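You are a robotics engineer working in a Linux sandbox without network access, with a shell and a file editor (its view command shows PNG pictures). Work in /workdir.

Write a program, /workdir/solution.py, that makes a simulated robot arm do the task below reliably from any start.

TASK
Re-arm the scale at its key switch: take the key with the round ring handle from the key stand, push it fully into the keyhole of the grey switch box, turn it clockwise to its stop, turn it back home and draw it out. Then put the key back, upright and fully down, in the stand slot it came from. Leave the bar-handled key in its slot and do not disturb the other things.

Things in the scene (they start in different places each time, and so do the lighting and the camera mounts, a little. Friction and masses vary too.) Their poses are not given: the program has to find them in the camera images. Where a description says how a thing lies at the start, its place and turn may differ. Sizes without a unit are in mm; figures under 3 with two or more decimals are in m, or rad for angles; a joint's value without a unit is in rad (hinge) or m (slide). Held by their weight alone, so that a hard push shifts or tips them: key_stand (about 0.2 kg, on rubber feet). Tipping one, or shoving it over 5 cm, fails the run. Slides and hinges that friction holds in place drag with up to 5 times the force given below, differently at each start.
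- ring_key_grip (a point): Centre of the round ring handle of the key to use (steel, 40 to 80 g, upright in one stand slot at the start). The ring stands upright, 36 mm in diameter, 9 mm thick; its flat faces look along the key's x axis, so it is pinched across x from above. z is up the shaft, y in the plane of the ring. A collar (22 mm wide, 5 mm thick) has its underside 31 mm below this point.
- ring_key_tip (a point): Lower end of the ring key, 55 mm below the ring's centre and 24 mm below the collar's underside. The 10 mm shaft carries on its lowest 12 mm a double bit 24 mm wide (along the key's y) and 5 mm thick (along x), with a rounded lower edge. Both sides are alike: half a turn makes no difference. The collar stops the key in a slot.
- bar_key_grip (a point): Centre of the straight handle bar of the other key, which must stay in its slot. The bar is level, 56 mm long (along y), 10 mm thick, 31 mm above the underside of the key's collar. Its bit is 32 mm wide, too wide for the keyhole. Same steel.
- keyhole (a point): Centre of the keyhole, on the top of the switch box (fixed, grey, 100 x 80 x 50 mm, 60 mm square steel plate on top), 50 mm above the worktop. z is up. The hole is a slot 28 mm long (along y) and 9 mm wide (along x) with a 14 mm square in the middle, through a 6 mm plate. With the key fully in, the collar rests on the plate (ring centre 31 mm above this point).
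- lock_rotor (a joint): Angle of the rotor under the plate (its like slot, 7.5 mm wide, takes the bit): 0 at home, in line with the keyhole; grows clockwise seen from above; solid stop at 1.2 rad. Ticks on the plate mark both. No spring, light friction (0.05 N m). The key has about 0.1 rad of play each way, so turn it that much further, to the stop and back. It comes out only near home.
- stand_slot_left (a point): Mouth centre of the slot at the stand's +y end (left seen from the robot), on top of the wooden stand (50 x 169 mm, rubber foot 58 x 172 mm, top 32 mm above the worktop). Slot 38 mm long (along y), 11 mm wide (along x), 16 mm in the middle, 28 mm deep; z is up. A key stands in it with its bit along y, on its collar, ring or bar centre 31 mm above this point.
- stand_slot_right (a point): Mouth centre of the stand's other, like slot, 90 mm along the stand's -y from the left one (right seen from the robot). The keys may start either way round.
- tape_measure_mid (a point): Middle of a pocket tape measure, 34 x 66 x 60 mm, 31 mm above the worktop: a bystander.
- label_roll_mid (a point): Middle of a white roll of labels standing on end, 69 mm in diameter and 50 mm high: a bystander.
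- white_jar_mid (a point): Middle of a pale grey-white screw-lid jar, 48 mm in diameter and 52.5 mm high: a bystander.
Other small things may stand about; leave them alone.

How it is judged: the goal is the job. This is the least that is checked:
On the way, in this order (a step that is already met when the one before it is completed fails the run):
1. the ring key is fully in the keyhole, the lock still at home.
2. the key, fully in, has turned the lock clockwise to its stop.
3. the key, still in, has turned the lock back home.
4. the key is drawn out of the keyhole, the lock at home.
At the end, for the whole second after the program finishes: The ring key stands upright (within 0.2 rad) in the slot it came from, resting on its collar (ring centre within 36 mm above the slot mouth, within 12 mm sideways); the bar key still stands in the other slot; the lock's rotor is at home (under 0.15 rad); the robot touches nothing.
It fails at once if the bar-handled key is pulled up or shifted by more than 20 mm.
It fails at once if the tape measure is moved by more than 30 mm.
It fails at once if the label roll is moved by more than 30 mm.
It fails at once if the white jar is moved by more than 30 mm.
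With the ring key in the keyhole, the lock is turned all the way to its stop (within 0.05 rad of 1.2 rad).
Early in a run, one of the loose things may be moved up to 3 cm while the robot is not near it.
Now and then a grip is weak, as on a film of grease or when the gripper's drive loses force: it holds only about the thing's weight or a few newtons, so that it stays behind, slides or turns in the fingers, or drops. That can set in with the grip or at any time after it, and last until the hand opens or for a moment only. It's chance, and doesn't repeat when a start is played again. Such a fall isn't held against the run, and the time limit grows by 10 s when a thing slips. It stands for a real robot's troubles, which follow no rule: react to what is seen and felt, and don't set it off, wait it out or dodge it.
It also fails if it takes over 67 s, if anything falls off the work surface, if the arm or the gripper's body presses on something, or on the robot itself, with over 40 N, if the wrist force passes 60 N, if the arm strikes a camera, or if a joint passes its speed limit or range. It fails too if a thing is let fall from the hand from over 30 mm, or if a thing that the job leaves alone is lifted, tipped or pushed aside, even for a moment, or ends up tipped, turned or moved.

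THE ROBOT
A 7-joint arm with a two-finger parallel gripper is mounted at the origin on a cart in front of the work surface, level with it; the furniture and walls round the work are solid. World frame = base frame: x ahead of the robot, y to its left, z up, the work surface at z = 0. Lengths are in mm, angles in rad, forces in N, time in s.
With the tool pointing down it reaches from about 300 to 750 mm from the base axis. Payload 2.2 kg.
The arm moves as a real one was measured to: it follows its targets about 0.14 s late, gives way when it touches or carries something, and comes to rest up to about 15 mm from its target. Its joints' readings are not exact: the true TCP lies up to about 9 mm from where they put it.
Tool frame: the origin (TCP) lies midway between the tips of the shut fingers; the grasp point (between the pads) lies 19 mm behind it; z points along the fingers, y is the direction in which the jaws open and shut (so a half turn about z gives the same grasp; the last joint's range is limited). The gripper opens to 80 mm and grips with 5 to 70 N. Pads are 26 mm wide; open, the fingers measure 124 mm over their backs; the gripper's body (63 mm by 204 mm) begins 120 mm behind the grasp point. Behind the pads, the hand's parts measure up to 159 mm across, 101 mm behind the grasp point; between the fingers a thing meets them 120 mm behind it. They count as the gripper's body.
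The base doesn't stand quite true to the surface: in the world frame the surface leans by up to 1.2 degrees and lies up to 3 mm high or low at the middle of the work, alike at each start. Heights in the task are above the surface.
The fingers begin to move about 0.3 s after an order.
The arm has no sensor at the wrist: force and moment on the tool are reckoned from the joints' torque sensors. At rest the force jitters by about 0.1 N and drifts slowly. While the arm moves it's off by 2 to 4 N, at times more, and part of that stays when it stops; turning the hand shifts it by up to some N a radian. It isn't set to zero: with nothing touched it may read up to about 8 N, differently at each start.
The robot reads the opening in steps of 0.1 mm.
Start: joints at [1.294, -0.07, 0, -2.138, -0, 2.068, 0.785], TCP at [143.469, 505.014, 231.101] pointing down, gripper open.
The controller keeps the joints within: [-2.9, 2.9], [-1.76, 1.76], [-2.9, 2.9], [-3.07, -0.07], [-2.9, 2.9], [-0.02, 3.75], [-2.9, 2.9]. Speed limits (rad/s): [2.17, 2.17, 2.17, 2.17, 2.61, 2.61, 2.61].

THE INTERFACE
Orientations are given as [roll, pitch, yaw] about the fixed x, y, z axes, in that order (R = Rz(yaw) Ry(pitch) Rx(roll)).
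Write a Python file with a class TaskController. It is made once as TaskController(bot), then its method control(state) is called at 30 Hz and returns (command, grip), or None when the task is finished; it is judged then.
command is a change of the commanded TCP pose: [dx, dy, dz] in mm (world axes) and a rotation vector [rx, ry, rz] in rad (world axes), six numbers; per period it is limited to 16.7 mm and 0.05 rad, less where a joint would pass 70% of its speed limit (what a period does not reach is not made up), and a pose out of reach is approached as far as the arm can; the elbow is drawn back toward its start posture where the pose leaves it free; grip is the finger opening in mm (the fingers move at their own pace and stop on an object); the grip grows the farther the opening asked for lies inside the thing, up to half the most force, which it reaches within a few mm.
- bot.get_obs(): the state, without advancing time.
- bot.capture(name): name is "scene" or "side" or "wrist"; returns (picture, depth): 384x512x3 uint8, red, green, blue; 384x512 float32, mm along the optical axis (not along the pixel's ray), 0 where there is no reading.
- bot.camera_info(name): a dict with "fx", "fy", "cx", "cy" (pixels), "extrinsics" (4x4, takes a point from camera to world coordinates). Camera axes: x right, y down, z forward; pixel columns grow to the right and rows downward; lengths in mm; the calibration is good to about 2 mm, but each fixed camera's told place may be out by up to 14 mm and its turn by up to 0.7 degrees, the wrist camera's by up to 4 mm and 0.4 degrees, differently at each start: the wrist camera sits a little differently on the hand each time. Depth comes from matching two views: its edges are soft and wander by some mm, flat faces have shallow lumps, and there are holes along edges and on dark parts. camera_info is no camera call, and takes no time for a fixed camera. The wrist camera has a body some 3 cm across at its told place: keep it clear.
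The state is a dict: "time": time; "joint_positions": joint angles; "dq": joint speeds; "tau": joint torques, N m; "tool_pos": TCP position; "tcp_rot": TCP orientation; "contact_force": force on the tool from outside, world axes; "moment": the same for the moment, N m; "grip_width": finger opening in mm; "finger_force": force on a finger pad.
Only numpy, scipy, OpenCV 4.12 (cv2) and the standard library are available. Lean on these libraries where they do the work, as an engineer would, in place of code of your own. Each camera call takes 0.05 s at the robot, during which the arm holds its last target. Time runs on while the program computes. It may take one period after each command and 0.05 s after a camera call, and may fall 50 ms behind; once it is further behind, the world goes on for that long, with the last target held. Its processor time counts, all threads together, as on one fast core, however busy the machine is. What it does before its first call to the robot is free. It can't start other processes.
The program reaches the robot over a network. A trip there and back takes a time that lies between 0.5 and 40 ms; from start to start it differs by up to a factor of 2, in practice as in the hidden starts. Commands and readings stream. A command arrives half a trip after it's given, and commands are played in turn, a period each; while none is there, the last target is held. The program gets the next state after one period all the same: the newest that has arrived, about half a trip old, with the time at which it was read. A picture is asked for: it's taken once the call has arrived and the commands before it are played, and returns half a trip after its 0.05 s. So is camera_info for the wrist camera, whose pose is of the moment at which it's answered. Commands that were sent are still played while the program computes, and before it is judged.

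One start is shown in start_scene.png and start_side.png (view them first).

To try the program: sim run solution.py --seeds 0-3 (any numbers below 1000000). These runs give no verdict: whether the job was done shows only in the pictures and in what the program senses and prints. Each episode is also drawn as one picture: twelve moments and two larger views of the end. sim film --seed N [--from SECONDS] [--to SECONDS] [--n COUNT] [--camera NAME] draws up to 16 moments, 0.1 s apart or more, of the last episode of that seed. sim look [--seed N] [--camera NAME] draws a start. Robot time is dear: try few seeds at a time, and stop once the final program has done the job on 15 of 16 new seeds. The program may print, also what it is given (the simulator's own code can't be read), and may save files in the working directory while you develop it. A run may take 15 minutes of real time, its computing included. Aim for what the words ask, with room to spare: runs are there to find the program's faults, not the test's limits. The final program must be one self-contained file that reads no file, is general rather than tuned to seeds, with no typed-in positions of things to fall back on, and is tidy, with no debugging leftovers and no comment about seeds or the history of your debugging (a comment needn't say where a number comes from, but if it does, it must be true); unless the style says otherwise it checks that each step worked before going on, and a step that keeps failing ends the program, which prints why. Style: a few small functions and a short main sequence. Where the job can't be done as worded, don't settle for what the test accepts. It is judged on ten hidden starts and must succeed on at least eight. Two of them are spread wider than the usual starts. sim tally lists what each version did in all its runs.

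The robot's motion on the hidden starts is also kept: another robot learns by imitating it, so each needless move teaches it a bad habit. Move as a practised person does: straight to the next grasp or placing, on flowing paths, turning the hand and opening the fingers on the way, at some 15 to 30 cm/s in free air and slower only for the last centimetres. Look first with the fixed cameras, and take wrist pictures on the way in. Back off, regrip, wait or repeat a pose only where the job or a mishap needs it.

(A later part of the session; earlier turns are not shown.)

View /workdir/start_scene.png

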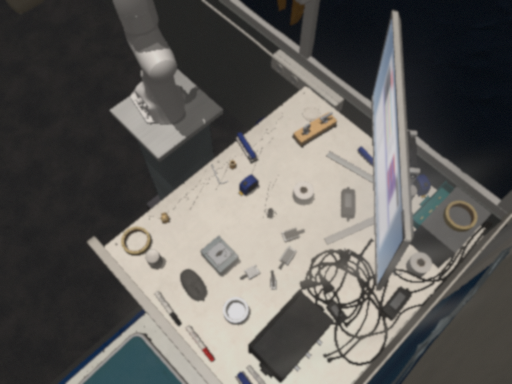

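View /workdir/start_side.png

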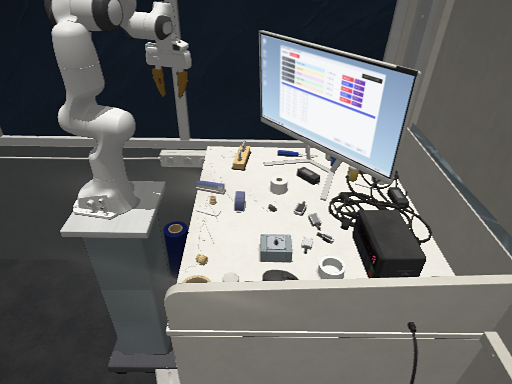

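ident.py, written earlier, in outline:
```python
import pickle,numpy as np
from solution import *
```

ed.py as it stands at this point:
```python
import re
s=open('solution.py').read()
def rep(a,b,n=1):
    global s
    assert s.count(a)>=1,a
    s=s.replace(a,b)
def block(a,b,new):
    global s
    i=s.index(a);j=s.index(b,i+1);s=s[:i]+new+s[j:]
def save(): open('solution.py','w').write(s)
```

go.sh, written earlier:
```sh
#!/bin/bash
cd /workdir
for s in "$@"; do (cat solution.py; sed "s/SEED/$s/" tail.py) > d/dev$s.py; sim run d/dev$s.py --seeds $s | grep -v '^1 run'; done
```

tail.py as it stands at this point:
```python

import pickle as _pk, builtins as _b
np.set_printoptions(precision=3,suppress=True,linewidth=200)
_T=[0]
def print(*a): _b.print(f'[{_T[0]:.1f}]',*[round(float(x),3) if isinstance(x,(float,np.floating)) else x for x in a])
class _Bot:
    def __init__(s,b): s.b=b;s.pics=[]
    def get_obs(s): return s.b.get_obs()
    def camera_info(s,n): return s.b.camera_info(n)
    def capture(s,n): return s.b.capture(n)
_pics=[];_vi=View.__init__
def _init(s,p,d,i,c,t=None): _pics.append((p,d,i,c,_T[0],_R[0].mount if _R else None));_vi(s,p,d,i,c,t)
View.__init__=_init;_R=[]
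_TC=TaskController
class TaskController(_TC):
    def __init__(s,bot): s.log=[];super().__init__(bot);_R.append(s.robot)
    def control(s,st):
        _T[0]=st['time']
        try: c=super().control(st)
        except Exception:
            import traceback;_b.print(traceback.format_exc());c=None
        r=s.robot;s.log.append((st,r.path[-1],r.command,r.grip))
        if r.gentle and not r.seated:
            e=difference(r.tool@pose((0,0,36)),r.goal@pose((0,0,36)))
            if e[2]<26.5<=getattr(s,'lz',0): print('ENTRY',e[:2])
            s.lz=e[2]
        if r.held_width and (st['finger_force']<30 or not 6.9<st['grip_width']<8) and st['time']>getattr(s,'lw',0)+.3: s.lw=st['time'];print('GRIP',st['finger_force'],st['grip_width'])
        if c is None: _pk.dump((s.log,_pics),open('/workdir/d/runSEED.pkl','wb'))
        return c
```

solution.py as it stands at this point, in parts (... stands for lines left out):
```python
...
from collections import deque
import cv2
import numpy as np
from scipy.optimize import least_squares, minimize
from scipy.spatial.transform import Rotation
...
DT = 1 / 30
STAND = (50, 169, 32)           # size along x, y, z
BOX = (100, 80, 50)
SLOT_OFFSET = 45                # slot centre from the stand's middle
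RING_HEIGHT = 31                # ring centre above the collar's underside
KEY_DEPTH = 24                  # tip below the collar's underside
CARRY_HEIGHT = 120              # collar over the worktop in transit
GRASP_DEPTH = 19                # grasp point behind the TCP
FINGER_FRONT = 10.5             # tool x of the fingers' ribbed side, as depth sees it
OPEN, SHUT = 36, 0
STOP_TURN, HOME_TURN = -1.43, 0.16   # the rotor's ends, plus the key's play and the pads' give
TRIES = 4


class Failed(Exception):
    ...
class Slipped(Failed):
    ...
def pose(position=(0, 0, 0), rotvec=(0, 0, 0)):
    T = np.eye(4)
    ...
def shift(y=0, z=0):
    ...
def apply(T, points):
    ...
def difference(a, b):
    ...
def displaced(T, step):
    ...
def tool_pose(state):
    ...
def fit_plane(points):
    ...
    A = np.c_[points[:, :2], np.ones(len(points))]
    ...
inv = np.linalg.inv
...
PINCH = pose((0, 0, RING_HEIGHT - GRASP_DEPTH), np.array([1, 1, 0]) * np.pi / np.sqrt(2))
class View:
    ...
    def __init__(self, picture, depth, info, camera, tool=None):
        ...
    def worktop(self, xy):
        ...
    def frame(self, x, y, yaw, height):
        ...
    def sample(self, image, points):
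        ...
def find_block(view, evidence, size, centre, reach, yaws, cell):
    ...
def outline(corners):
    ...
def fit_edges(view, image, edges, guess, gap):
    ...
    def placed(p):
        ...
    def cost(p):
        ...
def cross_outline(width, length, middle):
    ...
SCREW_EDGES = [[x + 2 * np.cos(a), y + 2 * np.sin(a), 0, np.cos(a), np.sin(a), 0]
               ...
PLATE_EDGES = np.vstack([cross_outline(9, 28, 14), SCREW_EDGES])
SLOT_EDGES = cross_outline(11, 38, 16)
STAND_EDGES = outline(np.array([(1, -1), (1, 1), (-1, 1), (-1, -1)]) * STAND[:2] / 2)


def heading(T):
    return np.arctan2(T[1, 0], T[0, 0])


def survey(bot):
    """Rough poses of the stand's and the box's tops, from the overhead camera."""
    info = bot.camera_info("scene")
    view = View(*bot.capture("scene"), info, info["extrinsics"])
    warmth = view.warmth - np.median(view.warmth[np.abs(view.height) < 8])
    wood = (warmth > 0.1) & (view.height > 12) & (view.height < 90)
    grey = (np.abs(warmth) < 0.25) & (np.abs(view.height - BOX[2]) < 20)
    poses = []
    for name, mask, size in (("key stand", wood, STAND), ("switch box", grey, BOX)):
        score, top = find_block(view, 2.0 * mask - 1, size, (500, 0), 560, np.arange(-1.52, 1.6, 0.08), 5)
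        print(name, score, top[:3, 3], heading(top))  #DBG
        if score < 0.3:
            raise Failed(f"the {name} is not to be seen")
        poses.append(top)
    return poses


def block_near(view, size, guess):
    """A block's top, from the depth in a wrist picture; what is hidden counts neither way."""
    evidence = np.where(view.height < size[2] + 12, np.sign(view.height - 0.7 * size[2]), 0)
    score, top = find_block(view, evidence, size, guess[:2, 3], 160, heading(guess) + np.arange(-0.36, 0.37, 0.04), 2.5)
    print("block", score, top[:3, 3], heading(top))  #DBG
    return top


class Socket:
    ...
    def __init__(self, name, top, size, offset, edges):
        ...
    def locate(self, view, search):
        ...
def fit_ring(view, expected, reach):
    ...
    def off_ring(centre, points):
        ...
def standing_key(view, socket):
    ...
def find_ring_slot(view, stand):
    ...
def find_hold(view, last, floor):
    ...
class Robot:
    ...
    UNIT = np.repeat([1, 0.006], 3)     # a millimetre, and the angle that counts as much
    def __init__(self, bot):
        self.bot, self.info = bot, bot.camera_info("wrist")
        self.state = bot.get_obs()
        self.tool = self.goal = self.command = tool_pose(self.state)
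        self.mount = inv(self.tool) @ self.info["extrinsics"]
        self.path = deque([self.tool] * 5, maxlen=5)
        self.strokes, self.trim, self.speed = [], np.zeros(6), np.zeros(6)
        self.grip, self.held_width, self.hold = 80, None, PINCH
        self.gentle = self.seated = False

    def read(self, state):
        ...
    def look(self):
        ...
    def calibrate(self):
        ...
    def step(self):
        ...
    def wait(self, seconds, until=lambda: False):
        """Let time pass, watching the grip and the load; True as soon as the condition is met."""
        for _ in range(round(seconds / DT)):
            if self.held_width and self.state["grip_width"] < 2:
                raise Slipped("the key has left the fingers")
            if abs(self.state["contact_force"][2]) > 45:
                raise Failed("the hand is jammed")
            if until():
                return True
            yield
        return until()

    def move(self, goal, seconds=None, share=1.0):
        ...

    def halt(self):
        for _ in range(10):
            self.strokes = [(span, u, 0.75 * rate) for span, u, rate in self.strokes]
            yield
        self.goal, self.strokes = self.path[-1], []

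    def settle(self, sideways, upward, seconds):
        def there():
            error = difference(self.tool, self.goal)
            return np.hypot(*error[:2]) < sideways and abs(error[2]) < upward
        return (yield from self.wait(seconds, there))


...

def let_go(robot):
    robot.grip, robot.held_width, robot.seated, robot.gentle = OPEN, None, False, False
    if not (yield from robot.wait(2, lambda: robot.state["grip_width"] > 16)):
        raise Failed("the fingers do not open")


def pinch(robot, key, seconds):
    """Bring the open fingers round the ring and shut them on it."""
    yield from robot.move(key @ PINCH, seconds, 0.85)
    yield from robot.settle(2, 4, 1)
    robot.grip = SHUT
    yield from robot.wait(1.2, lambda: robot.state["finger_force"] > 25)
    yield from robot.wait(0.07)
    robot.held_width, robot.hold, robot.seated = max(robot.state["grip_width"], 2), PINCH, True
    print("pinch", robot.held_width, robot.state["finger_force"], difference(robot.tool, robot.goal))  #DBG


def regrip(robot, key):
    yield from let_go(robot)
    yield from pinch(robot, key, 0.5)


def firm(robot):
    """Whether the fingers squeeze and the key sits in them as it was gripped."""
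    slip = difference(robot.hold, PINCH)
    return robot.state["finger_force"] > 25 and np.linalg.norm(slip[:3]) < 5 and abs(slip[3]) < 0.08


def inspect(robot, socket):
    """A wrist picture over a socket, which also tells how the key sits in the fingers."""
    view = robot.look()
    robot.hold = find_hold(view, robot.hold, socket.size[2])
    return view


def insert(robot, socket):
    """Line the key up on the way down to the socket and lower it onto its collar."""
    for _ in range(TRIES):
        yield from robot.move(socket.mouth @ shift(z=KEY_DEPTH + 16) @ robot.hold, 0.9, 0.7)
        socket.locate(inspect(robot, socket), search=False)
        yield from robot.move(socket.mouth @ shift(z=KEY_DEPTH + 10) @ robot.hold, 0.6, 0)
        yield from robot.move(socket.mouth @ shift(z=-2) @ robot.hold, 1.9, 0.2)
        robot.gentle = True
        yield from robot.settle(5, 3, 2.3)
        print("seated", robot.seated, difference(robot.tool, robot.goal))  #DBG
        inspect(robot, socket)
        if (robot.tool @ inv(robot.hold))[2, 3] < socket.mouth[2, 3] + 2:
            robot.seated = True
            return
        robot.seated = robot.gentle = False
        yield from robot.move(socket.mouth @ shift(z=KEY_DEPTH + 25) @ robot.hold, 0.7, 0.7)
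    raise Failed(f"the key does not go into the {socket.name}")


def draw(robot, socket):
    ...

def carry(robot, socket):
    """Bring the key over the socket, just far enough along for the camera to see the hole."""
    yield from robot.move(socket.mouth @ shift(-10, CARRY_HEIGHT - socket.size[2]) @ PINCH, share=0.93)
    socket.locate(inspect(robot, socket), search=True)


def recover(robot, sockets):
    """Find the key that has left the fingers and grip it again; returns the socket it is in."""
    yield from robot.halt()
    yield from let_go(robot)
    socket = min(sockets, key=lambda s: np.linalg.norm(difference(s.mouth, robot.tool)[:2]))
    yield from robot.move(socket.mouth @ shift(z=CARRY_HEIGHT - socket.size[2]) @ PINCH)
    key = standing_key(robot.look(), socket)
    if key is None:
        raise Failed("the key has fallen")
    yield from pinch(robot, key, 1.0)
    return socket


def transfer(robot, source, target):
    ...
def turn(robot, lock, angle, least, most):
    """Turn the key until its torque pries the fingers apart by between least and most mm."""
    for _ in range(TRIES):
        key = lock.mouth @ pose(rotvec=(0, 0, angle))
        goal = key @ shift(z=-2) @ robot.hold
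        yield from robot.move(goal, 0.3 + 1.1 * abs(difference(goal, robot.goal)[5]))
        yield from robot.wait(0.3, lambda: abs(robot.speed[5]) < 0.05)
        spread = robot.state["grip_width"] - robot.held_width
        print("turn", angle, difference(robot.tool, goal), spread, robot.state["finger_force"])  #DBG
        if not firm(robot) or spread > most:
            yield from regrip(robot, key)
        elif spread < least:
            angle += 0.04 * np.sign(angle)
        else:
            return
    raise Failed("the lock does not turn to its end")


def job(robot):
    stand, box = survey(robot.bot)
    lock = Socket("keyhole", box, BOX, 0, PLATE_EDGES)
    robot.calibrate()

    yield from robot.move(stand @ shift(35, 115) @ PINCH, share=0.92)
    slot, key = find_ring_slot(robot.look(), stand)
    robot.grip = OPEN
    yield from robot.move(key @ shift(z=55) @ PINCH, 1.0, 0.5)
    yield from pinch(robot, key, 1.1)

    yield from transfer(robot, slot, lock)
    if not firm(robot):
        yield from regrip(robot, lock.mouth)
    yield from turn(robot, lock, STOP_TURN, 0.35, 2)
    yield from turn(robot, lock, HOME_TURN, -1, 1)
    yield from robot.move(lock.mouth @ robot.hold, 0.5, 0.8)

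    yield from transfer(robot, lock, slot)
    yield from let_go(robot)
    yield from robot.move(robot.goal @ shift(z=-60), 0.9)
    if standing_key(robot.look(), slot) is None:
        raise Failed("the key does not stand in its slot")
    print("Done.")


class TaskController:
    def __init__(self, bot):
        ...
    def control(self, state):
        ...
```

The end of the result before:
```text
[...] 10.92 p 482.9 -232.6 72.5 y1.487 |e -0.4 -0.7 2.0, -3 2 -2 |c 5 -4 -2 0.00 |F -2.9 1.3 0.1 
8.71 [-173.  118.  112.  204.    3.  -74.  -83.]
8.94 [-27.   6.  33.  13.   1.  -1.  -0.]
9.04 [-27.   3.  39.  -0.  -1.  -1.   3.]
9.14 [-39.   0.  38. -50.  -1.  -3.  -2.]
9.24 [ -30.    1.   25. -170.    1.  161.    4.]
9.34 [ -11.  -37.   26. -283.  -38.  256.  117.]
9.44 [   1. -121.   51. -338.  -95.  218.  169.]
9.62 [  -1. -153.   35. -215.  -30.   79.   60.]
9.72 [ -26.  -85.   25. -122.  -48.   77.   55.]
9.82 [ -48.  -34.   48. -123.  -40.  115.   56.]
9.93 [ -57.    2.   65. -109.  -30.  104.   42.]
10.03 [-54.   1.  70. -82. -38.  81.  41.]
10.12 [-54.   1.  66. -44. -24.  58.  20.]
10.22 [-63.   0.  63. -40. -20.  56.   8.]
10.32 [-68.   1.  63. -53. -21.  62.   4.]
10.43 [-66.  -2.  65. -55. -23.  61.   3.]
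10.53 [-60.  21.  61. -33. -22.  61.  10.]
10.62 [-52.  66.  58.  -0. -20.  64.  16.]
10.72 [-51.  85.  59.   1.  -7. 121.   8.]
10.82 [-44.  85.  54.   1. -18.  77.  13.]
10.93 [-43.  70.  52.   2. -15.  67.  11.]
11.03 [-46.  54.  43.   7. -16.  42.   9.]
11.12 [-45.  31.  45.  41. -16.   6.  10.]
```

```bash
cd /workdir; export OMP_NUM_THREADS=1 OPENBLAS_NUM_THREADS=1; cat > tune2.py <<'E'
import numpy as np,model
from solution import *
from ident import jac
PM=np.load('d/p.npy')
class Bot:
    def __init__(s,p): s.a=model.Arm(p);s.adv(.3)
    def adv(s,dt):
        T=s.a.run(s.a.t+dt);s.st=dict(time=s.a.t,tool_pos=T[:3,3],tcp_rot=Rotation.from_matrix(T[:3,:3]).as_euler('xyz'),grip_width=7,contact_force=np.zeros(3),joint_positions=s.a.q)
    def get_obs(s): return s.st
    def camera_info(s,n): return dict(extrinsics=np.eye(4))
def sim(a):
    case,v=a;rng=np.random.default_rng(case);p=PM.copy();p[:7]*=rng.uniform(.9,1.4,7)
    b=Bot(p);r=Robot(b);qd=b.a.q.copy()
    B=pose((rng.uniform(380,610),rng.uniform(-300,-120),50),(0,0,rng.uniform(-.3,.3)));n=pose((*rng.normal(0,v.get('n',12),2),0))
    def look(): b.adv(.075);r.read(b.st)
    def job():
        yield from r.move(pose((450,250,120))@PINCH)
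        yield from r.move(B@n@shift(-10,70)@PINCH,share=.93);look()
        yield from r.move(B@shift(z=24+v['h1'])@PINCH,v['t1'],v['s1']);look()
        yield from r.move(B@shift(z=24+v['h2'])@PINCH,.6,0)
        yield from r.move(B@shift(z=-2)@PINCH,v['t3'])
    z=np.zeros(7);t0=None
    for _ in job():
        r.step();C=r.command
        J=jac(b.a.q,r.tool[:3,3]);z=np.clip(z+np.linalg.pinv(J)@difference(r.path[-1],r.path[-2])/.002,-1,1)
        C=displaced(C,v.get('ff',0)*J@(z*np.array([.004,.011,0,.013,.012,.012,.015])))
        qd=model.ik(qd,C);b.a.queue.append((b.a.t+p[20],qd));b.adv(DT);r.read(b.st)
        e=difference(r.tool@pose((0,0,36)),B)
        if e[2]<0: return np.hypot(*e[:2]),-r.speed[2]
if __name__=='__main__':
  from multiprocessing import Pool
  base=dict(h1=16,t1=.9,s1=.7,h2=10,t3=1.9);hi=dict(h1=30,t1=.8,s1=.6,h2=30,t3=2.2);hi2=dict(h1=36,t1=.7,s1=.6,h2=24,t3=2.2);hi3=dict(h1=24,t1=.8,s1=.5,h2=24,t3=2.4)
  with Pool(4) as P:
    for v in (base,hi,hi2,hi3):
      for x in ({},dict(n=6),dict(ff=.5),dict(ff=1)):
        R=np.array(P.map(sim,[(c,{**v,**x}) for c in range(24)]));print(v,x,R.mean(0).round(2),R[:,0].max().round(2))
E
time python3 tune2.py
```

```text
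{'h1': 16, 't1': 0.9, 's1': 0.7, 'h2': 10, 't3': 1.9} {} [ 0.8  38.03] 2.49
{'h1': 16, 't1': 0.9, 's1': 0.7, 'h2': 10, 't3': 1.9} {'n': 6} [ 0.73 37.21] 2.2
{'h1': 16, 't1': 0.9, 's1': 0.7, 'h2': 10, 't3': 1.9} {'ff': 0.5} [ 0.68 36.49] 1.85
{'h1': 16, 't1': 0.9, 's1': 0.7, 'h2': 10, 't3': 1.9} {'ff': 1} [ 1.49 36.9 ] 5.8
{'h1': 30, 't1': 0.8, 's1': 0.6, 'h2': 30, 't3': 2.2} {} [ 1.02 51.96] 4.37
{'h1': 30, 't1': 0.8, 's1': 0.6, 'h2': 30, 't3': 2.2} {'n': 6} [ 0.57 51.42] 2.4
{'h1': 30, 't1': 0.8, 's1': 0.6, 'h2': 30, 't3': 2.2} {'ff': 0.5} [ 0.89 51.45] 3.52
{'h1': 30, 't1': 0.8, 's1': 0.6, 'h2': 30, 't3': 2.2} {'ff': 1} [ 0.95 50.98] 2.21
{'h1': 36, 't1': 0.7, 's1': 0.6, 'h2': 24, 't3': 2.2} {} [ 0.77 46.17] 3.55
{'h1': 36, 't1': 0.7, 's1': 0.6, 'h2': 24, 't3': 2.2} {'n': 6} [ 0.58 44.79] 1.46
{'h1': 36, 't1': 0.7, 's1': 0.6, 'h2': 24, 't3': 2.2} {'ff': 0.5} [ 0.63 44.22] 2.88
{'h1': 36, 't1': 0.7, 's1': 0.6, 'h2': 24, 't3': 2.2} {'ff': 1} [ 0.65 42.74] 1.55
{'h1': 24, 't1': 0.8, 's1': 0.5, 'h2': 24, 't3': 2.4} {} [ 0.7  42.46] 2.89
{'h1': 24, 't1': 0.8, 's1': 0.5, 'h2': 24, 't3': 2.4} {'n': 6} [ 0.54 41.54] 2.54
{'h1': 24, 't1': 0.8, 's1': 0.5, 'h2': 24, 't3': 2.4} {'ff': 0.5} [ 0.65 42.53] 2.59
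{'h1': 24, 't1': 0.8, 's1': 0.5, 'h2': 24, 't3': 2.4} {'ff': 1} [ 0.75 41.36] 2.62

real	0m36.706s
user	2m18.500s
sys	0m0.236s
```

```bash
cd /workdir; python3 - <<'E'
from ed import *
block('def survey','def block_near','''def fixed_view(bot, name):
    info = bot.camera_info(name)
    return View(*bot.capture(name), info, info["extrinsics"])


def block_evidence(view):
    """Where a fixed camera sees what could be the stand, and what could be the box."""
    warmth = view.warmth - np.median(view.warmth[np.abs(view.height) < 8])
    wood = (warmth > 0.1) & (view.height > 12) & (view.height < 90)
    grey = (np.abs(warmth) < 0.25) & (np.abs(view.height - BOX[2]) < 18)
    return 2.0 * wood - 1, 2.0 * grey - 1


def survey(bot):
    """Rough poses of the stand's and the box's tops, from the fixed cameras."""
    above, side = fixed_view(bot, "scene"), fixed_view(bot, "side")
    (stand_score, stand), (box_score, box) = (
        find_block(above, evidence, size, (500, 0), 600, np.arange(-1.5, 1.6, 0.1), 5)
        for evidence, size in zip(block_evidence(above), (STAND, BOX)))
    if min(stand_score, box_score) < 0.3:
        raise Failed("the key stand and the switch box are not both to be seen")
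    score, second = find_block(side, block_evidence(side)[1], BOX, box[:2, 3], 120, [heading(box)], 3)
    print("survey", stand_score, stand[:2, 3], heading(stand), box_score, box[:2, 3], heading(box), score, second[:2, 3])  #DBG
    if score > 0.5:
        box[:2, 3] = (box[:2, 3] + second[:2, 3]) / 2
    # The worktop is nearer to level and to z = 0 than these cameras can tell.
    return [pose((*top[:2, 3], size[2]), (0, 0, heading(top))) for top, size in ((stand, STAND), (box, BOX))]


''')
block('def pinch','def regrip','''def pinch(robot, key, seconds):
    """Bring the open fingers round the ring and shut them until they are felt to squeeze it."""
    yield from robot.move(key @ PINCH, seconds, 0.85)
    yield from robot.wait(1, lambda: robot.near(2.5, 5))
    for _ in range(TRIES):
        robot.grip = SHUT
        yield from robot.wait(1, robot.squeezing)
        yield from robot.wait(0.07)
        print("pinch", robot.state["grip_width"], robot.state["finger_force"], difference(robot.tool, robot.goal))  #DBG
        if robot.squeezing() and 5 < robot.state["grip_width"] < 10:
            robot.held_width, robot.hold, robot.seated = robot.state["grip_width"], PINCH, True
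            return
        yield from let_go(robot)
    raise Failed("the fingers get no grip on the ring")


''')
block('    def settle','# ------','''    def near(self, sideways, upward):
        error = difference(self.tool, self.goal)
        return np.hypot(*error[:2]) < sideways and abs(error[2]) < upward

    def squeezing(self):
        return self.state["finger_force"] > 25


''')
rep('return robot.state["finger_force"] > 25 and np','return robot.squeezing() and np')
block('def insert','def recover','''def lower(robot, socket, seconds):
    """Lower the key with a bounded push; whether it is then seen to rest on its collar."""
    robot.gentle = True
    yield from robot.move(socket.mouth @ shift(z=-PRESS) @ robot.hold, seconds, 0.85)
    yield from robot.wait(1, lambda: robot.near(5, PRESS + 2) and robot.speed[2] > -5)
    inspect(robot, socket)
    gap = (robot.tool @ inv(robot.hold))[2, 3] - socket.mouth[2, 3]
    print("gap", gap, difference(robot.tool, robot.goal))  #DBG
    robot.seated = robot.gentle = gap < 2.5
    return robot.seated


def line_up(robot, socket):
    """Move the key over the hole, and correct its way down by a closer look."""
    yield from robot.move(socket.mouth @ shift(z=KEY_DEPTH + 34) @ robot.hold, 0.75, 0.65)
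    socket.locate(inspect(robot, socket), search=False)
    yield from robot.move(socket.mouth @ shift(z=KEY_DEPTH + 22) @ robot.hold, 0.6, 0)


def insert(robot, socket):
    for _ in range(TRIES):
        yield from line_up(robot, socket)
        if (yield from lower(robot, socket, 2.1)):
            return
    raise Failed(f"the key does not go into the {socket.name}")


def draw(robot, socket):
    """Lift the key out; if it slides in the fingers, set it back and grip it anew."""
    for _ in range(TRIES):
        robot.seated = robot.gentle = False
        yield from robot.move(robot.goal @ shift(z=socket.size[2] - CARRY_HEIGHT), 1.0, 0.65)
        inspect(robot, socket)
        if firm(robot):
            return
        if not (yield from lower(robot, socket, 1.8)):
            yield from insert(robot, socket)
        yield from regrip(robot, socket.mouth)
    raise Failed("the key keeps sliding in the fingers")


def carry(robot, socket):
    """Bring the key over the socket, just far enough along for the camera to see the hole."""
    yield from robot.move(socket.mouth @ shift(-10, CARRY_HEIGHT - socket.size[2]) @ PINCH, share=0.93)
    socket.locate(inspect(robot, socket), search=True)


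''')
rep("shift(z=-2) @ robot.hold","shift(z=-PRESS) @ robot.hold")
rep("GRASP_DEPTH = 19","PRESS = 2                       # how far below its seat the key is aimed\nGRASP_DEPTH = 19")
rep('''    robot.gentle = True
    yield from robot.move(socket.mouth @ shift(z=-PRESS) @ robot.hold, seconds, 0.85)
    yield from robot.wait(1, lambda''','''    yield from robot.move(socket.mouth @ shift(z=-PRESS) @ robot.hold, seconds, 0.25)
    robot.gentle = True
    yield from robot.wait(seconds, lambda''')
save()
t=open('tail.py').read()
t=t.replace("        if c is None:","""        if c is not None and 'FAULT'!='': c=_fault(s,r,st,c)
        if c is None:""")
t+='''
_F={}
def _fault(s,r,st,c):
    t=st['time'];F='FAULT'.split(',');atlock=r.tool[1,3]<0
    def weak(name,cond,dur,g):
        if name in F and name not in _F and cond: _F[name]=[t,t+dur];print('INJECT',name)
        if name in _F and r.grip>0: _F[name][1]=0
        return g if name in _F and t<_F[name][1] else None
    if r.held_width and r.seated and atlock and abs(r.speed[5])>.5: _F['turned']=1
    for g in (weak('stay',r.held_width,1.0,10),weak('slide',r.held_width,.13,9.3),weak('turn','turned' in _F,9,8.8),
              weak('staylock','turned' in _F and r.speed[5]<-.1 and r.seated and abs(difference(r.goal,r.tool)[5])<.2 and _F.get('back'),1.2,10),
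              weak('drop',r.held_width and r.tool[1,3]<150,.6,10)):
        if g is not None: c=(c[0],g)
    if 'turned' in _F and r.speed[5]>.5: _F['back']=1
    return c
if 'miss' in 'FAULT':
    _lo=lower
    def lower(robot,socket,sec):
        if 'miss'+socket.name not in _F and (robot.tool[1,3]<0 or 'turned' in _F):
            _F['miss'+socket.name]=1;m=socket.mouth;socket.mouth=m@pose((8,0,0));print('INJECT miss')
            yield from robot.move(pose((8,0,0))@robot.goal,.5,0)
            r=yield from _lo(robot,socket,sec);socket.mouth=m;return r
        return (yield from _lo(robot,socket,sec))
'''
open('tail.py','w').write(t)
E
sed -i 's/s\/SEED\/$s\//s\/SEED\/$s\/;s\/FAULT\/$FAULT\//' go.sh
(FAULT=stay,turn ./go.sh 9; FAULT=slide,staylock ./go.sh 10; FAULT=miss ./go.sh 11) > d/out.txt; grep -v -e 'drawn' -e printed -e calib -e block d/out.txt
```

```text
seed 9: ran (30.92 s, 0.43 s of it while the program computed)
  peaks (forces smoothed over 0.04 s; joint_speed as a share of its limit): {'wrist_N': 14.12, 'joint_speed': 0.54}
    [0.0] survey 0.638 [395. 270.] 0.3 0.8 [ 445. -115.] 0.0 0.701 [ 436. -142.]
    [2.4] stand 0.614 [403.197 258.423  29.49 ] 0.208
    [2.4] ring [ 0.344 -2.233 -9.962] 678 246
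    [2.4] ring [-1.013 -0.739  0.311] 349 305
    [4.7] pinch 7.07 35.0 [ 0.058  0.629 -0.768  0.002  0.001  0.   ]
    [4.7] INJECT stay
    [5.0] GRIP 28.827 7.272
    [5.3] GRIP 0.0 9.999
    [5.7] GRIP 0.0 9.999
    [6.0] GRIP 0.0 9.999
    [6.2] Recovering: the key has left the fingers
    [6.3] GRIP 0.0 0.505
    [7.8] ring [ 0.896 -1.008  0.544] 527 496
    [9.6] pinch 7.07 35.0 [ 0.063  0.203 -0.059  0.001 -0.    -0.   ]
    [10.3] ring [-0.06   0.521  0.907] 786 704
    [10.3] bit 68 0.374
    [12.4] ring [-0.181  0.734  0.892] 791 705
    [12.4] bit 76 -0.069
    [12.4] keyhole 1.185 [ 446.005 -137.238   52.484] 0.194 moved [ 0.505 -1.238 -0.007]
    [12.9] ring [-0.156  0.727  0.91 ] 795 720
    [12.9] bit 58 -0.376
    [12.9] keyhole 1.301 [ 446.131 -136.948   52.191] 0.193 moved [ 0.126  0.29  -0.   ]
    [14.1] ENTRY [-0.374  0.315]
    [14.8] ring [-0.126  0.617  0.984] 752 645
    [14.8] gap 1.26 [ 0.812 -0.256  3.184 -0.    -0.002  0.   ]
    [15.4] INJECT turn
    [15.7] GRIP 27.406 7.474
    [16.1] GRIP 9.175 8.989
    [16.4] GRIP 8.061 8.989
    [16.7] GRIP 7.546 8.989
    [16.9] turn -1.43 [ 1.149  0.912  3.064  0.004 -0.001  0.027] 1.919 9.04
    [19.2] pinch 7.979 33.818 [-0.178  1.303  0.176 -0.001  0.004  0.007]
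    [19.5] turn -1.43 [-0.257  1.213  2.176 -0.001  0.004  0.007] 0.0 33.858
    [19.7] GRIP 33.929 8.08
    [19.9] turn -1.47 [-0.27   1.194  2.168 -0.002  0.005  0.03 ] 0.202 34.12
    [20.0] GRIP 34.529 8.383
    [20.2] turn -1.51 [-0.272  1.204  2.162 -0.002  0.005  0.037] 0.606 34.882
    [20.4] GRIP 35.084 8.686
    [22.5] turn 0.16 [-0.319 -0.003  2.139 -0.002  0.003 -0.023] -0.909 35.001
    [23.6] ring [-0.734 -0.508  1.56 ] 725 659
    [23.6] bit 73 -0.05
    [25.6] ring [-0.463 -0.276  1.364] 766 679
    [25.6] bit 62 0.115
    [25.6] stand slot 1.813 [411.784 212.483  30.237] 0.205 moved [-0.679  3.09  -0.003]
    [26.2] ring [-0.525 -0.418  1.459] 770 682
    [26.2] bit 75 0.553
    [26.2] stand slot 1.26 [411.742 212.749  29.686] 0.22 moved [-0.042  0.266  0.015]
    [27.4] ENTRY [-0.627  0.306]
    [28.0] ring [-0.512 -0.345  1.589] 752 665
    [28.0] gap 1.877 [ 0.869  0.492  3.746  0.001 -0.002 -0.   ]
    [29.5] ring [-1.006 -0.746  1.031] 620 584
    [29.5] Done.
seed 10: ran (33.93 s, 0.38 s of it while the program computed)
  peaks (forces smoothed over 0.04 s; joint_speed as a share of its limit): {'wrist_N': 10.99, 'joint_speed': 0.53}
    [0.0] survey 0.592 [480. 175.] 0.2 0.816 [ 460. -305.] -0.2 0.761 [ 445. -308.]
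    [2.9] stand 0.594 [472.902 157.751  30.226] 0.17
    [2.9] ring [ 0.851 -0.043 -0.215] 333 284
    [5.2] pinch 6.969 35.0 [-0.228  1.257 -1.055  0.005  0.002 -0.004]
    [5.2] INJECT slide
    [5.5] GRIP 13.87 8.181
    [5.8] ring [ -0.221  -0.953 -19.089] 581 488
    [5.8] bit 48 -0.957
    [6.0] GRIP 34.999 6.868
    [6.3] GRIP 34.999 6.868
    [6.6] GRIP 34.999 6.868
    [7.0] GRIP 34.999 6.868
    [7.3] GRIP 34.999 6.868
    [7.4] ENTRY [ 0.343 -1.382]
    [7.6] GRIP 34.999 6.868
    [7.9] ring [ -0.569  -0.823 -18.865] 610 505
    [7.9] gap 0.529 [ 1.142  0.624  2.305  0.001 -0.003 -0.006]
    [9.6] pinch 6.969 35.0 [ 0.174  0.359 -1.196  0.001 -0.    -0.   ]
    [10.3] ring [-0.563  0.264  1.801] 797 706
    [10.3] bit 66 -0.273
    [13.0] ring [-0.632  0.207  1.716] 805 699
    [13.0] bit 54 -0.355
    [13.0] keyhole 0.946 [ 450.986 -323.985   53.166] -0.242 moved [ 0.986 -4.985 -0.003]
    [13.6] ring [-0.558  0.361  1.644] 792 706
    [13.6] bit 76 0.229
    [13.6] keyhole 1.441 [ 450.736 -323.969   53.065] -0.236 moved [-0.251  0.016  0.006]
    [14.8] ENTRY [-0.533  0.257]
    [15.6] ring [-0.509  0.135  1.845] 807 725
    [15.6] gap 0.464 [ 0.733 -0.42   2.259 -0.    -0.002 -0.002]
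    [17.7] turn -1.43 [-0.847  1.091  2.359  0.     0.004  0.027] 0.505 35.156
    [19.9] turn 0.16 [ 1.014  1.565  2.33   0.004 -0.004 -0.021] 0.303 35.024
    [20.1] INJECT staylock
    [20.4] GRIP 11.859 8.282
    [20.8] GRIP 0.032 9.999
    [21.1] GRIP 0.0 9.999
    [21.4] GRIP 0.0 9.999
    [21.8] Recovering: the key has left the fingers
    [21.8] GRIP 0.0 1.919
    [23.4] ring [-1.275 -1.427 -0.42 ] 475 418
    [25.1] pinch 7.07 35.0 [-0.031  0.289 -0.305 -0.    -0.001  0.   ]
    [25.8] ring [-0.369  0.629  1.202] 768 690
    [25.8] bit 71 -0.384
    [28.5] ring [-0.883  0.624  1.109] 768 700
    [28.5] bit 53 -0.85
    [28.5] stand slot 1.778 [465.908 200.366  29.416] 0.174 moved [ 0.621 -1.728  0.003]
    [29.1] ring [-0.608  0.574  1.102] 776 712
    [29.1] bit 64 -0.302
    [29.1] stand slot 1.541 [465.81  201.183  29.392] 0.16 moved [-0.098  0.817 -0.014]
    [30.3] ENTRY [-0.427  0.638]
    [31.0] ring [-0.481  0.739  1.169] 781 698
    [31.0] gap 0.558 [ 0.892  0.437  2.493  0.    -0.002  0.   ]
    [32.5] ring [-1.165 -0.147 -0.273] 603 574
    [32.5] Done.
seed 11: ran (31.33 s, 0.44 s of it while the program computed)
  peaks (forces smoothed over 0.04 s; joint_speed as a share of its limit): {'wrist_N': 22.84, 'joint_speed': 0.51}
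    [0.0] survey 0.649 [465. 200.] -0.2 0.8 [ 530. -245.] -0.3 0.792 [ 542. -245.]
    [2.8] stand 0.615 [476.279 215.812  30.149] -0.188
    [2.8] ring [-0.213 -1.234  0.457] 417 382
    [5.1] pinch 6.969 35.0 [-0.377  1.515 -1.649  0.006  0.003 -0.004]
    [5.8] ring [-0.078  0.072  1.758] 745 682
    [5.8] bit 59 -0.414
    [8.6] ring [-0.141  0.011  1.765] 738 683
    [8.6] bit 63 -0.47
    [8.6] keyhole 2.923 [ 540.438 -239.738   53.984] -0.334 moved [-0.562 -2.238  0.006]
    [9.2] ring [-0.377 -0.149  1.873] 733 675
    [9.2] bit 65 0.079
    [9.2] keyhole 2.287 [ 540.29  -239.59    53.999] -0.329 moved [-0.148  0.148  0.005]
    [9.2] INJECT miss
    [10.3] ENTRY [-0.66   2.182]
    [11.9] ring [-0.293 -0.034  1.97 ] 760 684
    [11.9] bit 80 0.55
    [11.9] gap 24.319 [ 0.645 -0.37  26.223 -0.    -0.    -0.   ]
    [12.5] ring [-0.515 -0.203  1.824] 733 662
    [12.5] bit 62 -0.268
    [12.5] keyhole 1.83 [ 540.974 -239.639   54.835] -0.326 moved [ 0.684 -0.049  0.002]
    [13.7] ENTRY [-3.006  1.444]
    [14.4] ring [-0.233 -0.117  1.775] 747 678
    [14.4] gap -0.251 [ 0.027 -0.118  1.798  0.     0.    -0.   ]
    [16.6] turn -1.43 [-1.131  1.852  1.739 -0.001  0.007  0.029] 0.606 35.186
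    [18.8] turn 0.16 [ 0.467  2.225  1.754  0.003  0.003 -0.019] 0.303 35.005
    [19.8] ring [ 0.044 -0.134  1.774] 747 686
    [19.8] bit 60 -0.221
    [22.5] ring [-0.14  -0.146  1.817] 744 697
    [22.5] bit 59 -0.429
    [22.5] stand slot 2.747 [485.057 258.674  29.672] -0.186 moved [ 0.342 -1.337  0.002]
    [23.1] ring [-0.073 -0.232  1.775] 727 678
    [23.1] bit 64 -0.552
    [23.1] stand slot 2.31 [484.67  258.956  29.777] -0.173 moved [-0.388  0.282  0.013]
    [23.1] INJECT miss
    [24.3] ENTRY [0.59 2.14]
    [25.9] ring [-0.143 -0.003  1.943] 745 684
    [25.9] bit 107 0.595
    [25.9] gap 24.031 [ 1.643 -0.078 25.865  0.001 -0.002 -0.   ]
    [26.4] ring [-0.149 -0.278  1.732] 739 684
    [26.4] bit 65 -0.585
    [26.4] stand slot 2.387 [484.563 259.811  30.412] -0.177 moved [-0.107  0.855 -0.004]
    [27.7] ENTRY [-3.556 -1.53 ]
    [28.4] ring [-0.087 -0.158  1.766] 749 693
    [28.4] gap -0.041 [ 0.607  0.906  1.925  0.001 -0.    -0.002]
    [29.8] ring [ 1.451  0.781 -0.526] 652 620
    [29.8] Done.
```

```bash
cd /workdir; python3 - <<'E'
from ed import *
rep("self.grip, self.held_width, self.hold = 80, None, PINCH\n        self.gentle = self.seated = False","""self.grip = 80
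        self.hold = PINCH           # the tool's pose in the key's frame
        self.ring_width = np.inf    # the opening on the ring with no torque on it
        self.holding = False
        self.gentle = False         # bound the downward push
        self.seated = False         # the key rests in a hole, so the loop must not wind up""")
rep("if self.held_width and","if self.holding and")
rep("robot.grip, robot.held_width, robot.seated, robot.gentle = OPEN, None, False, False","robot.grip = OPEN\n    robot.holding = robot.seated = robot.gentle = False")
rep('''robot.held_width, robot.hold, robot.seated = robot.state["grip_width"], PINCH, True''','''robot.ring_width = min(robot.ring_width, robot.state["grip_width"])
            robot.hold, robot.holding, robot.seated = PINCH, True, True''')
rep("robot.held_width","robot.ring_width")
rep("PRESS = 2 ","PRESS = 3 ");rep("PRESS + 2)","PRESS + 3)");rep("gap < 2.5","gap < 3.5")
save()
E
sed -i 's/held_width/holding/g; s/6.9<st/6.8<st/' tail.py
sed -i "s/print('ENTRY',e\[:2\])/print('ENTRY',e[:2]);s.f0=st['contact_force'][2]/; s/^        if c is None:/        if r.seated and hasattr(s,'f0'): print('SEATFORCE',st['contact_force'][2]-s.f0);del s.f0\n&/" tail.py
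cat > sv.py <<'E'
import glob,pickle
from solution import *
for f in sorted(glob.glob('d/run*.pkl')):
    v=View(*pickle.load(open(f,'rb'))[1][0][:4]);w,g=block_evidence(v);o=[]
    for ev,size in((w,STAND),(g,BOX)):
        s,T=find_block(v,ev,size,(500,0),600,np.arange(-1.5,1.6,.1),5)
        s2,_=find_block(v,ev,size,T[:2,3],150,heading(T)+np.pi/2+np.arange(-.4,.41,.1),5)
        e=ev.copy();e[np.linalg.norm(v.points[...,:2]-T[:2,3],axis=-1)<100]=-1
        s3,T3=find_block(v,e,size,(500,0),600,np.arange(-1.5,1.6,.1),5);o+=[f'{s:.2f} perp {s2:.2f} other {s3:.2f} {T3[:2,3]}']
    print(f,o)
E
python3 sv.py; ./go.sh 20 21 22 23 24 25 26 27 > d/out.txt; grep -v -e 'drawn' -e printed -e calib -e block -e '] ring' -e bit d/out.txt
```

```text
d/run0.pkl ['0.60 perp 0.24 other 0.25 [ 840. -560.]', '0.83 perp 0.64 other 0.61 [1040.  210.]']
d/run1.pkl ['0.63 perp 0.20 other 0.26 [ 875. -560.]', '0.87 perp 0.58 other 0.48 [1070.  210.]']
d/run10.pkl ['0.59 perp 0.22 other 0.25 [ 865. -560.]', '0.82 perp 0.62 other 0.48 [1095.  225.]']
d/run11.pkl ['0.65 perp 0.21 other 0.24 [ 845. -560.]', '0.80 perp 0.56 other 0.52 [1045.  195.]']
d/run2.pkl ['0.64 perp 0.24 other 0.24 [ 860. -560.]', '0.82 perp 0.59 other 0.53 [1040.  225.]']
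d/run3.pkl ['0.64 perp 0.25 other 0.24 [ 860. -560.]', '0.83 perp 0.62 other 0.50 [625.  50.]']
d/run4.pkl ['0.62 perp 0.23 other 0.24 [1055. -390.]', '0.84 perp 0.61 other 0.51 [580.  60.]']
d/run5.pkl ['0.62 perp 0.26 other 0.25 [ 855. -560.]', '0.80 perp 0.65 other 0.45 [1040.  195.]']
d/run6.pkl ['0.67 perp 0.23 other 0.25 [1055. -385.]', '0.82 perp 0.59 other 0.45 [1050.  205.]']
d/run7.pkl ['0.61 perp 0.23 other 0.25 [ 840. -560.]', '0.78 perp 0.63 other 0.51 [1040.  210.]']
d/run8.pkl ['0.59 perp 0.26 other 0.26 [ 900. -560.]', '0.86 perp 0.58 other 0.62 [1095.  185.]']
d/run9.pkl ['0.64 perp 0.23 other 0.23 [1055. -335.]', '0.80 perp 0.67 other 0.52 [1050.  215.]']
seed 20: ran (22.77 s, 0.39 s of it while the program computed)
  peaks (forces smoothed over 0.04 s; joint_speed as a share of its limit): {'wrist_N': 16.42, 'joint_speed': 0.38}
    [0.0] survey 0.537 [490. 220.] 0.2 0.795 [ 420. -220.] -0.1 0.756 [ 402. -232.]
    [2.8] stand 0.601 [477.452 225.958  32.826] 0.24
    [5.1] pinch 7.07 34.998 [-0.108  1.101 -0.43   0.004  0.002 -0.002]
    [7.5] ENTRY [ 0.451 -0.954]
    [8.2] gap 20.137 [ 1.513  0.262 23.186  0.002 -0.004  0.002]
    [8.7] stand slot 1.203 [467.221 270.702  32.569] 0.235 moved [ 0.466  1.045 -0.005]
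    [9.9] ENTRY [-1.444  0.779]
    [11.4] gap 19.42 [ 0.607 -0.303 22.039  0.    -0.001 -0.001]
    [12.0] stand slot 1.074 [467.23  270.744  33.146] 0.241 moved [0.009 0.041 0.006]
    [13.2] ENTRY [-1.983 -0.324]
    [14.7] gap 18.175 [ 0.781  0.381 21.317  0.    -0.001 -0.001]
    [15.3] stand slot 1.387 [467.01  270.642  33.206] 0.257 moved [-0.219 -0.101  0.016]
    [16.5] ENTRY [-2.142 -0.556]
    [18.0] gap 18.585 [ 1.079  0.382 21.179 -0.    -0.001 -0.   ]
    [18.6] stand slot 1.084 [466.995 270.757  32.55 ] 0.259 moved [-0.015  0.115  0.002]
    [19.8] ENTRY [-2.195  0.427]
    [21.3] gap 18.893 [ 0.66   0.545 21.925  0.001 -0.    -0.   ]
    [21.3] Stopped: the key does not go into the stand slot
seed 21: ran (23.68 s, 0.42 s of it while the program computed)
  peaks (forces smoothed over 0.04 s; joint_speed as a share of its limit): {'wrist_N': 12.5, 'joint_speed': 0.52}
    [0.0] survey 0.631 [500. 175.] -0.2 0.81 [ 535. -185.] -0.3 0.806 [ 511. -206.]
    [3.0] stand 0.593 [494.689 176.691  33.141] -0.195
    [5.7] pinch 7.07 35.0 [ 0.237  0.965 -0.379  0.004  0.001 -0.001]
    [8.4] keyhole 1.924 [ 523.529 -195.482   55.666] -0.299 moved [ 0.529 -2.482  0.001]
    [9.0] keyhole 1.617 [ 523.542 -195.797   55.593] -0.278 moved [ 0.013 -0.315  0.021]
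    [10.2] ENTRY [-2.803  1.179]
    [10.8] gap 0.685 [-0.042 -0.833  3.699 -0.002 -0.001  0.001]
    [10.8] SEATFORCE 2.839
    [13.0] turn -1.43 [-1.265  1.522  3.628  0.003  0.003  0.035] 0.404 35.241
    [15.2] turn 0.16 [ 0.937  2.224  3.475  0.008 -0.001 -0.011] 0.303 35.07
    [18.2] stand slot 2.846 [486.008 131.152  33.525] -0.181 moved [ 0.048 -1.396  0.014]
    [18.9] stand slot 1.598 [485.748 130.629  32.721] -0.154 moved [-0.26  -0.524  0.027]
    [20.1] ENTRY [-0.803  0.266]
    [20.7] gap 1.236 [ 1.411  0.487  4.233 -0.001 -0.    -0.   ]
    [22.2] Done.
seed 22: ran (24.04 s, 0.41 s of it while the program computed)
  peaks (forces smoothed over 0.04 s; joint_speed as a share of its limit): {'wrist_N': 9.76, 'joint_speed': 0.52}
    [0.0] survey 0.622 [470. 190.] 0.2 0.819 [ 545. -190.] 0.0 0.73 [ 551. -217.]
    [2.8] stand 0.589 [490.566 182.204  32.447] 0.169
    [5.1] pinch 7.07 35.0 [-0.59   1.276 -0.987  0.007  0.003 -0.001]
    [8.2] keyhole 2.158 [ 560.012 -206.55    55.611] 0.105 moved [-0.488 -3.05  -0.015]
    [8.8] keyhole 1.887 [ 560.23  -207.213   55.606] 0.104 moved [ 0.218 -0.663 -0.002]
    [10.1] ENTRY [-0.576  0.269]
    [10.8] gap -0.186 [ 0.495 -0.406  2.582  0.    -0.002  0.004]
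    [10.8] SEATFORCE 2.646
    [12.9] turn -1.43 [-1.953  0.566  2.784 -0.006  0.001  0.027] 0.505 35.5
    [15.1] turn 0.16 [ 0.681  1.079  2.708  0.    -0.001 -0.023] 0.202 35.03
    [18.6] stand slot 3.137 [483.903 224.569  31.657] 0.171 moved [ 0.912 -1.987  0.001]
    [19.2] stand slot 2.414 [483.928 224.8    31.526] 0.191 moved [0.025 0.231 0.02 ]
    [20.4] ENTRY [-1.026  0.169]
    [21.1] gap -0.06 [ 1.011  0.385  2.855 -0.    -0.003  0.001]
    [22.6] Done.
seed 23: ran (23.87 s, 0.36 s of it while the program computed)
  peaks (forces smoothed over 0.04 s; joint_speed as a share of its limit): {'wrist_N': 12.96, 'joint_speed': 0.52}
    [0.0] survey 0.633 [395. 280.] -0.1 0.823 [ 505. -150.] -0.2 0.75 [ 484. -174.]
    [2.4] stand 0.577 [383.172 278.692  33.48 ] -0.148
    [4.7] pinch 7.07 35.0 [-0.134  0.963 -0.683  0.002  0.002 -0.005]
    [8.1] keyhole 2.721 [ 501.764 -160.019   57.717] -0.279 moved [-0.236 -0.519  0.   ]
    [8.6] keyhole 2.056 [ 501.638 -160.296   57.651] -0.278 moved [-0.127 -0.276  0.001]
    [9.8] ENTRY [-0.812 -0.956]
    [10.5] gap 0.207 [ 0.577 -0.002  3.19   0.    -0.001 -0.001]
    [10.5] SEATFORCE 4.48
    [12.6] turn -1.43 [0.089 2.271 3.207 0.009 0.    0.034] 0.505 35.469
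    [14.8] turn 0.16 [ 0.53   2.678  3.048  0.015 -0.005 -0.015] 0.101 35.019
    [18.5] stand slot 2.547 [390.384 321.26   32.824] -0.138 moved [ 0.569 -1.936  0.01 ]
    [19.1] stand slot 2.268 [390.158 321.801  32.881] -0.125 moved [-0.227  0.54   0.012]
    [20.3] ENTRY [-0.833  0.255]
    [21.0] gap 0.26 [ 0.505  0.66   3.13   0.    -0.002  0.   ]
    [22.4] Done.
seed 24: ran (23.27 s, 0.55 s of it while the program computed)
  peaks (forces smoothed over 0.04 s; joint_speed as a share of its limit): {'wrist_N': 20.95, 'joint_speed': 0.26}
    [0.0] survey 0.625 [535. 165.] -0.3 0.83 [ 400. -155.] -0.1 0.7 [ 394. -170.]
    [3.1] stand 0.618 [535.014 168.27   32.08 ] -0.21
    [5.5] pinch 7.07 34.999 [ 0.325  0.284 -0.548  0.002  0.     0.008]
    [8.4] keyhole 1.974 [ 398.429 -160.225   51.071] 0.002 moved [-1.071 -2.725  0.022]
    [9.1] keyhole 1.976 [ 398.323 -160.381   50.821] 0.0 moved [-0.106 -0.156 -0.002]
    [10.3] ENTRY [-0.242  0.626]
    [11.8] gap 20.127 [ 0.05  -0.287 23.325 -0.001 -0.001 -0.   ]
    [12.4] keyhole 1.623 [ 398.91  -160.078   51.112] -0.004 moved [ 0.586  0.303 -0.004]
    [13.8] ENTRY [-2.421  0.992]
    [15.2] gap 19.53 [ 1.29  -0.752 22.244 -0.001 -0.001 -0.004]
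    [15.8] keyhole 1.893 [ 399.312 -160.167   51.83 ] 0.005 moved [ 0.402 -0.089  0.008]
    [17.0] ENTRY [-0.834  0.353]
    [18.5] gap 19.332 [ 1.427 -0.452 22.154 -0.    -0.002  0.001]
    [19.1] keyhole 1.425 [ 399.191 -160.439   51.775] -0.001 moved [-0.121 -0.272 -0.005]
    [20.3] ENTRY [-2.512  1.156]
    [21.8] gap 18.111 [ 1.23  -0.533 21.603 -0.    -0.001 -0.001]
    [21.8] Stopped: the key does not go into the keyhole
seed 25: ran (24.47 s, 0.45 s of it while the program computed)
  peaks (forces smoothed over 0.04 s; joint_speed as a share of its limit): {'wrist_N': 14.42, 'joint_speed': 0.54}
    [0.0] survey 0.6 [495. 210.] 0.0 0.814 [ 385. -275.] -0.2 0.762 [ 388. -269.]
    [2.9] stand 0.604 [487.132 216.102  30.74 ] 0.147
    [5.5] pinch 7.07 35.0 [ 0.4    1.141 -0.62   0.006 -0.     0.001]
    [8.7] keyhole 2.28 [ 386.389 -276.055   52.479] -0.091 moved [-0.111 -1.555 -0.011]
    [9.3] keyhole 2.258 [ 386.217 -275.947   52.405] -0.093 moved [-0.172  0.108 -0.003]
    [10.5] ENTRY [ 0.214 -0.031]
    [11.2] gap 0.865 [ 0.861 -0.544  3.829 -0.001 -0.003 -0.   ]
    [11.2] SEATFORCE 3.757
    [13.3] turn -1.43 [-0.24   0.887  3.633  0.003 -0.005  0.033] 0.505 35.315
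    [15.5] turn 0.16 [ 1.439  1.096  3.648  0.009 -0.008 -0.016] 0.303 35.056
    [19.0] stand slot 2.988 [493.94  169.178  31.371] 0.138 moved [ 0.241  0.087 -0.009]
    [19.7] stand slot 2.719 [493.959 169.62   30.766] 0.151 moved [0.018 0.443 0.012]
    [20.9] ENTRY [-0.341  0.501]
    [21.5] gap 1.996 [ 1.201  0.42   4.814 -0.    -0.004  0.   ]
    [23.0] Done.
seed 26: ran (24.47 s, 0.38 s of it while the program computed)
  peaks (forces smoothed over 0.04 s; joint_speed as a share of its limit): {'wrist_N': 11.72, 'joint_speed': 0.52}
    [0.0] survey 0.604 [395. 275.] -0.2 0.815 [ 555. -190.] 0.0 0.668 [ 549. -223.]
    [2.4] stand 0.612 [398.564 269.902  29.881] -0.175
    [4.8] pinch 7.07 35.0 [-0.136  0.95  -1.029  0.004  0.002 -0.001]
    [8.4] keyhole 1.833 [ 554.686 -209.597   55.604] 0.14 moved [ 0.186 -3.097  0.02 ]
    [9.0] keyhole 1.769 [ 554.578 -208.692   55.476] 0.152 moved [-0.108  0.905  0.011]
    [10.2] ENTRY [-2.417  1.048]
    [10.8] gap 0.921 [-0.045 -0.296  3.911  0.001 -0.001  0.004]
    [10.8] SEATFORCE 0.534
    [12.9] turn -1.43 [-1.211  0.286  3.913 -0.002  0.007  0.026] 0.505 35.364
    [15.2] turn 0.16 [ 0.633  1.699  3.878  0.001 -0.    -0.022] 0.303 35.087
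    [19.1] stand slot 2.531 [407.584 313.036  29.387] -0.158 moved [ 0.48  -1.455 -0.024]
    [19.7] stand slot 2.078 [407.226 313.25   28.803] -0.162 moved [-0.358  0.214 -0.004]
    [20.9] ENTRY [-0.818  0.174]
    [21.5] gap 1.548 [ 0.922  0.941  4.42   0.001 -0.003  0.   ]
    [23.0] Done.
seed 27: ran (24.98 s, 0.36 s of it while the program computed)
  peaks (forces smoothed over 0.04 s; joint_speed as a share of its limit): {'wrist_N': 16.74, 'joint_speed': 0.53}
    [0.0] survey 0.602 [385. 365.] -0.2 0.811 [ 430. -240.] -0.1 0.788 [ 415. -255.]
    [2.2] stand 0.617 [372.164 357.449  24.494] -0.146
    [4.5] pinch 6.969 34.999 [-0.293  0.225 -0.737  0.002  0.001  0.002]
    [8.5] keyhole 2.083 [ 415.168 -254.163   49.733] -0.119 moved [ 0.168 -1.663 -0.02 ]
    [9.2] keyhole 1.946 [ 415.159 -253.527   49.951] -0.119 moved [-0.009  0.637  0.   ]
    [10.4] ENTRY [-1.702  1.812]
    [10.9] gap 1.34 [ 0.656 -0.564  4.515 -0.    -0.     0.001]
    [10.9] SEATFORCE 2.196
    [13.1] turn -1.43 [ 0.582  1.216  4.186  0.007 -0.     0.033] 0.505 35.193
    [15.3] turn 0.16 [ 0.426  0.803  4.106  0.012 -0.003 -0.016] 0.303 34.968
    [19.6] stand slot 2.437 [379.3   400.757  24.294] -0.136 moved [ 0.57 -1.21  0.01]
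    [20.2] stand slot 1.696 [379.186 401.095  23.946] -0.13 moved [-0.114  0.338  0.006]
    [21.5] ENTRY [-0.436  0.309]
    [22.0] gap 2.387 [ 0.819  0.635  5.18   0.    -0.005  0.001]
    [23.5] Done.
```

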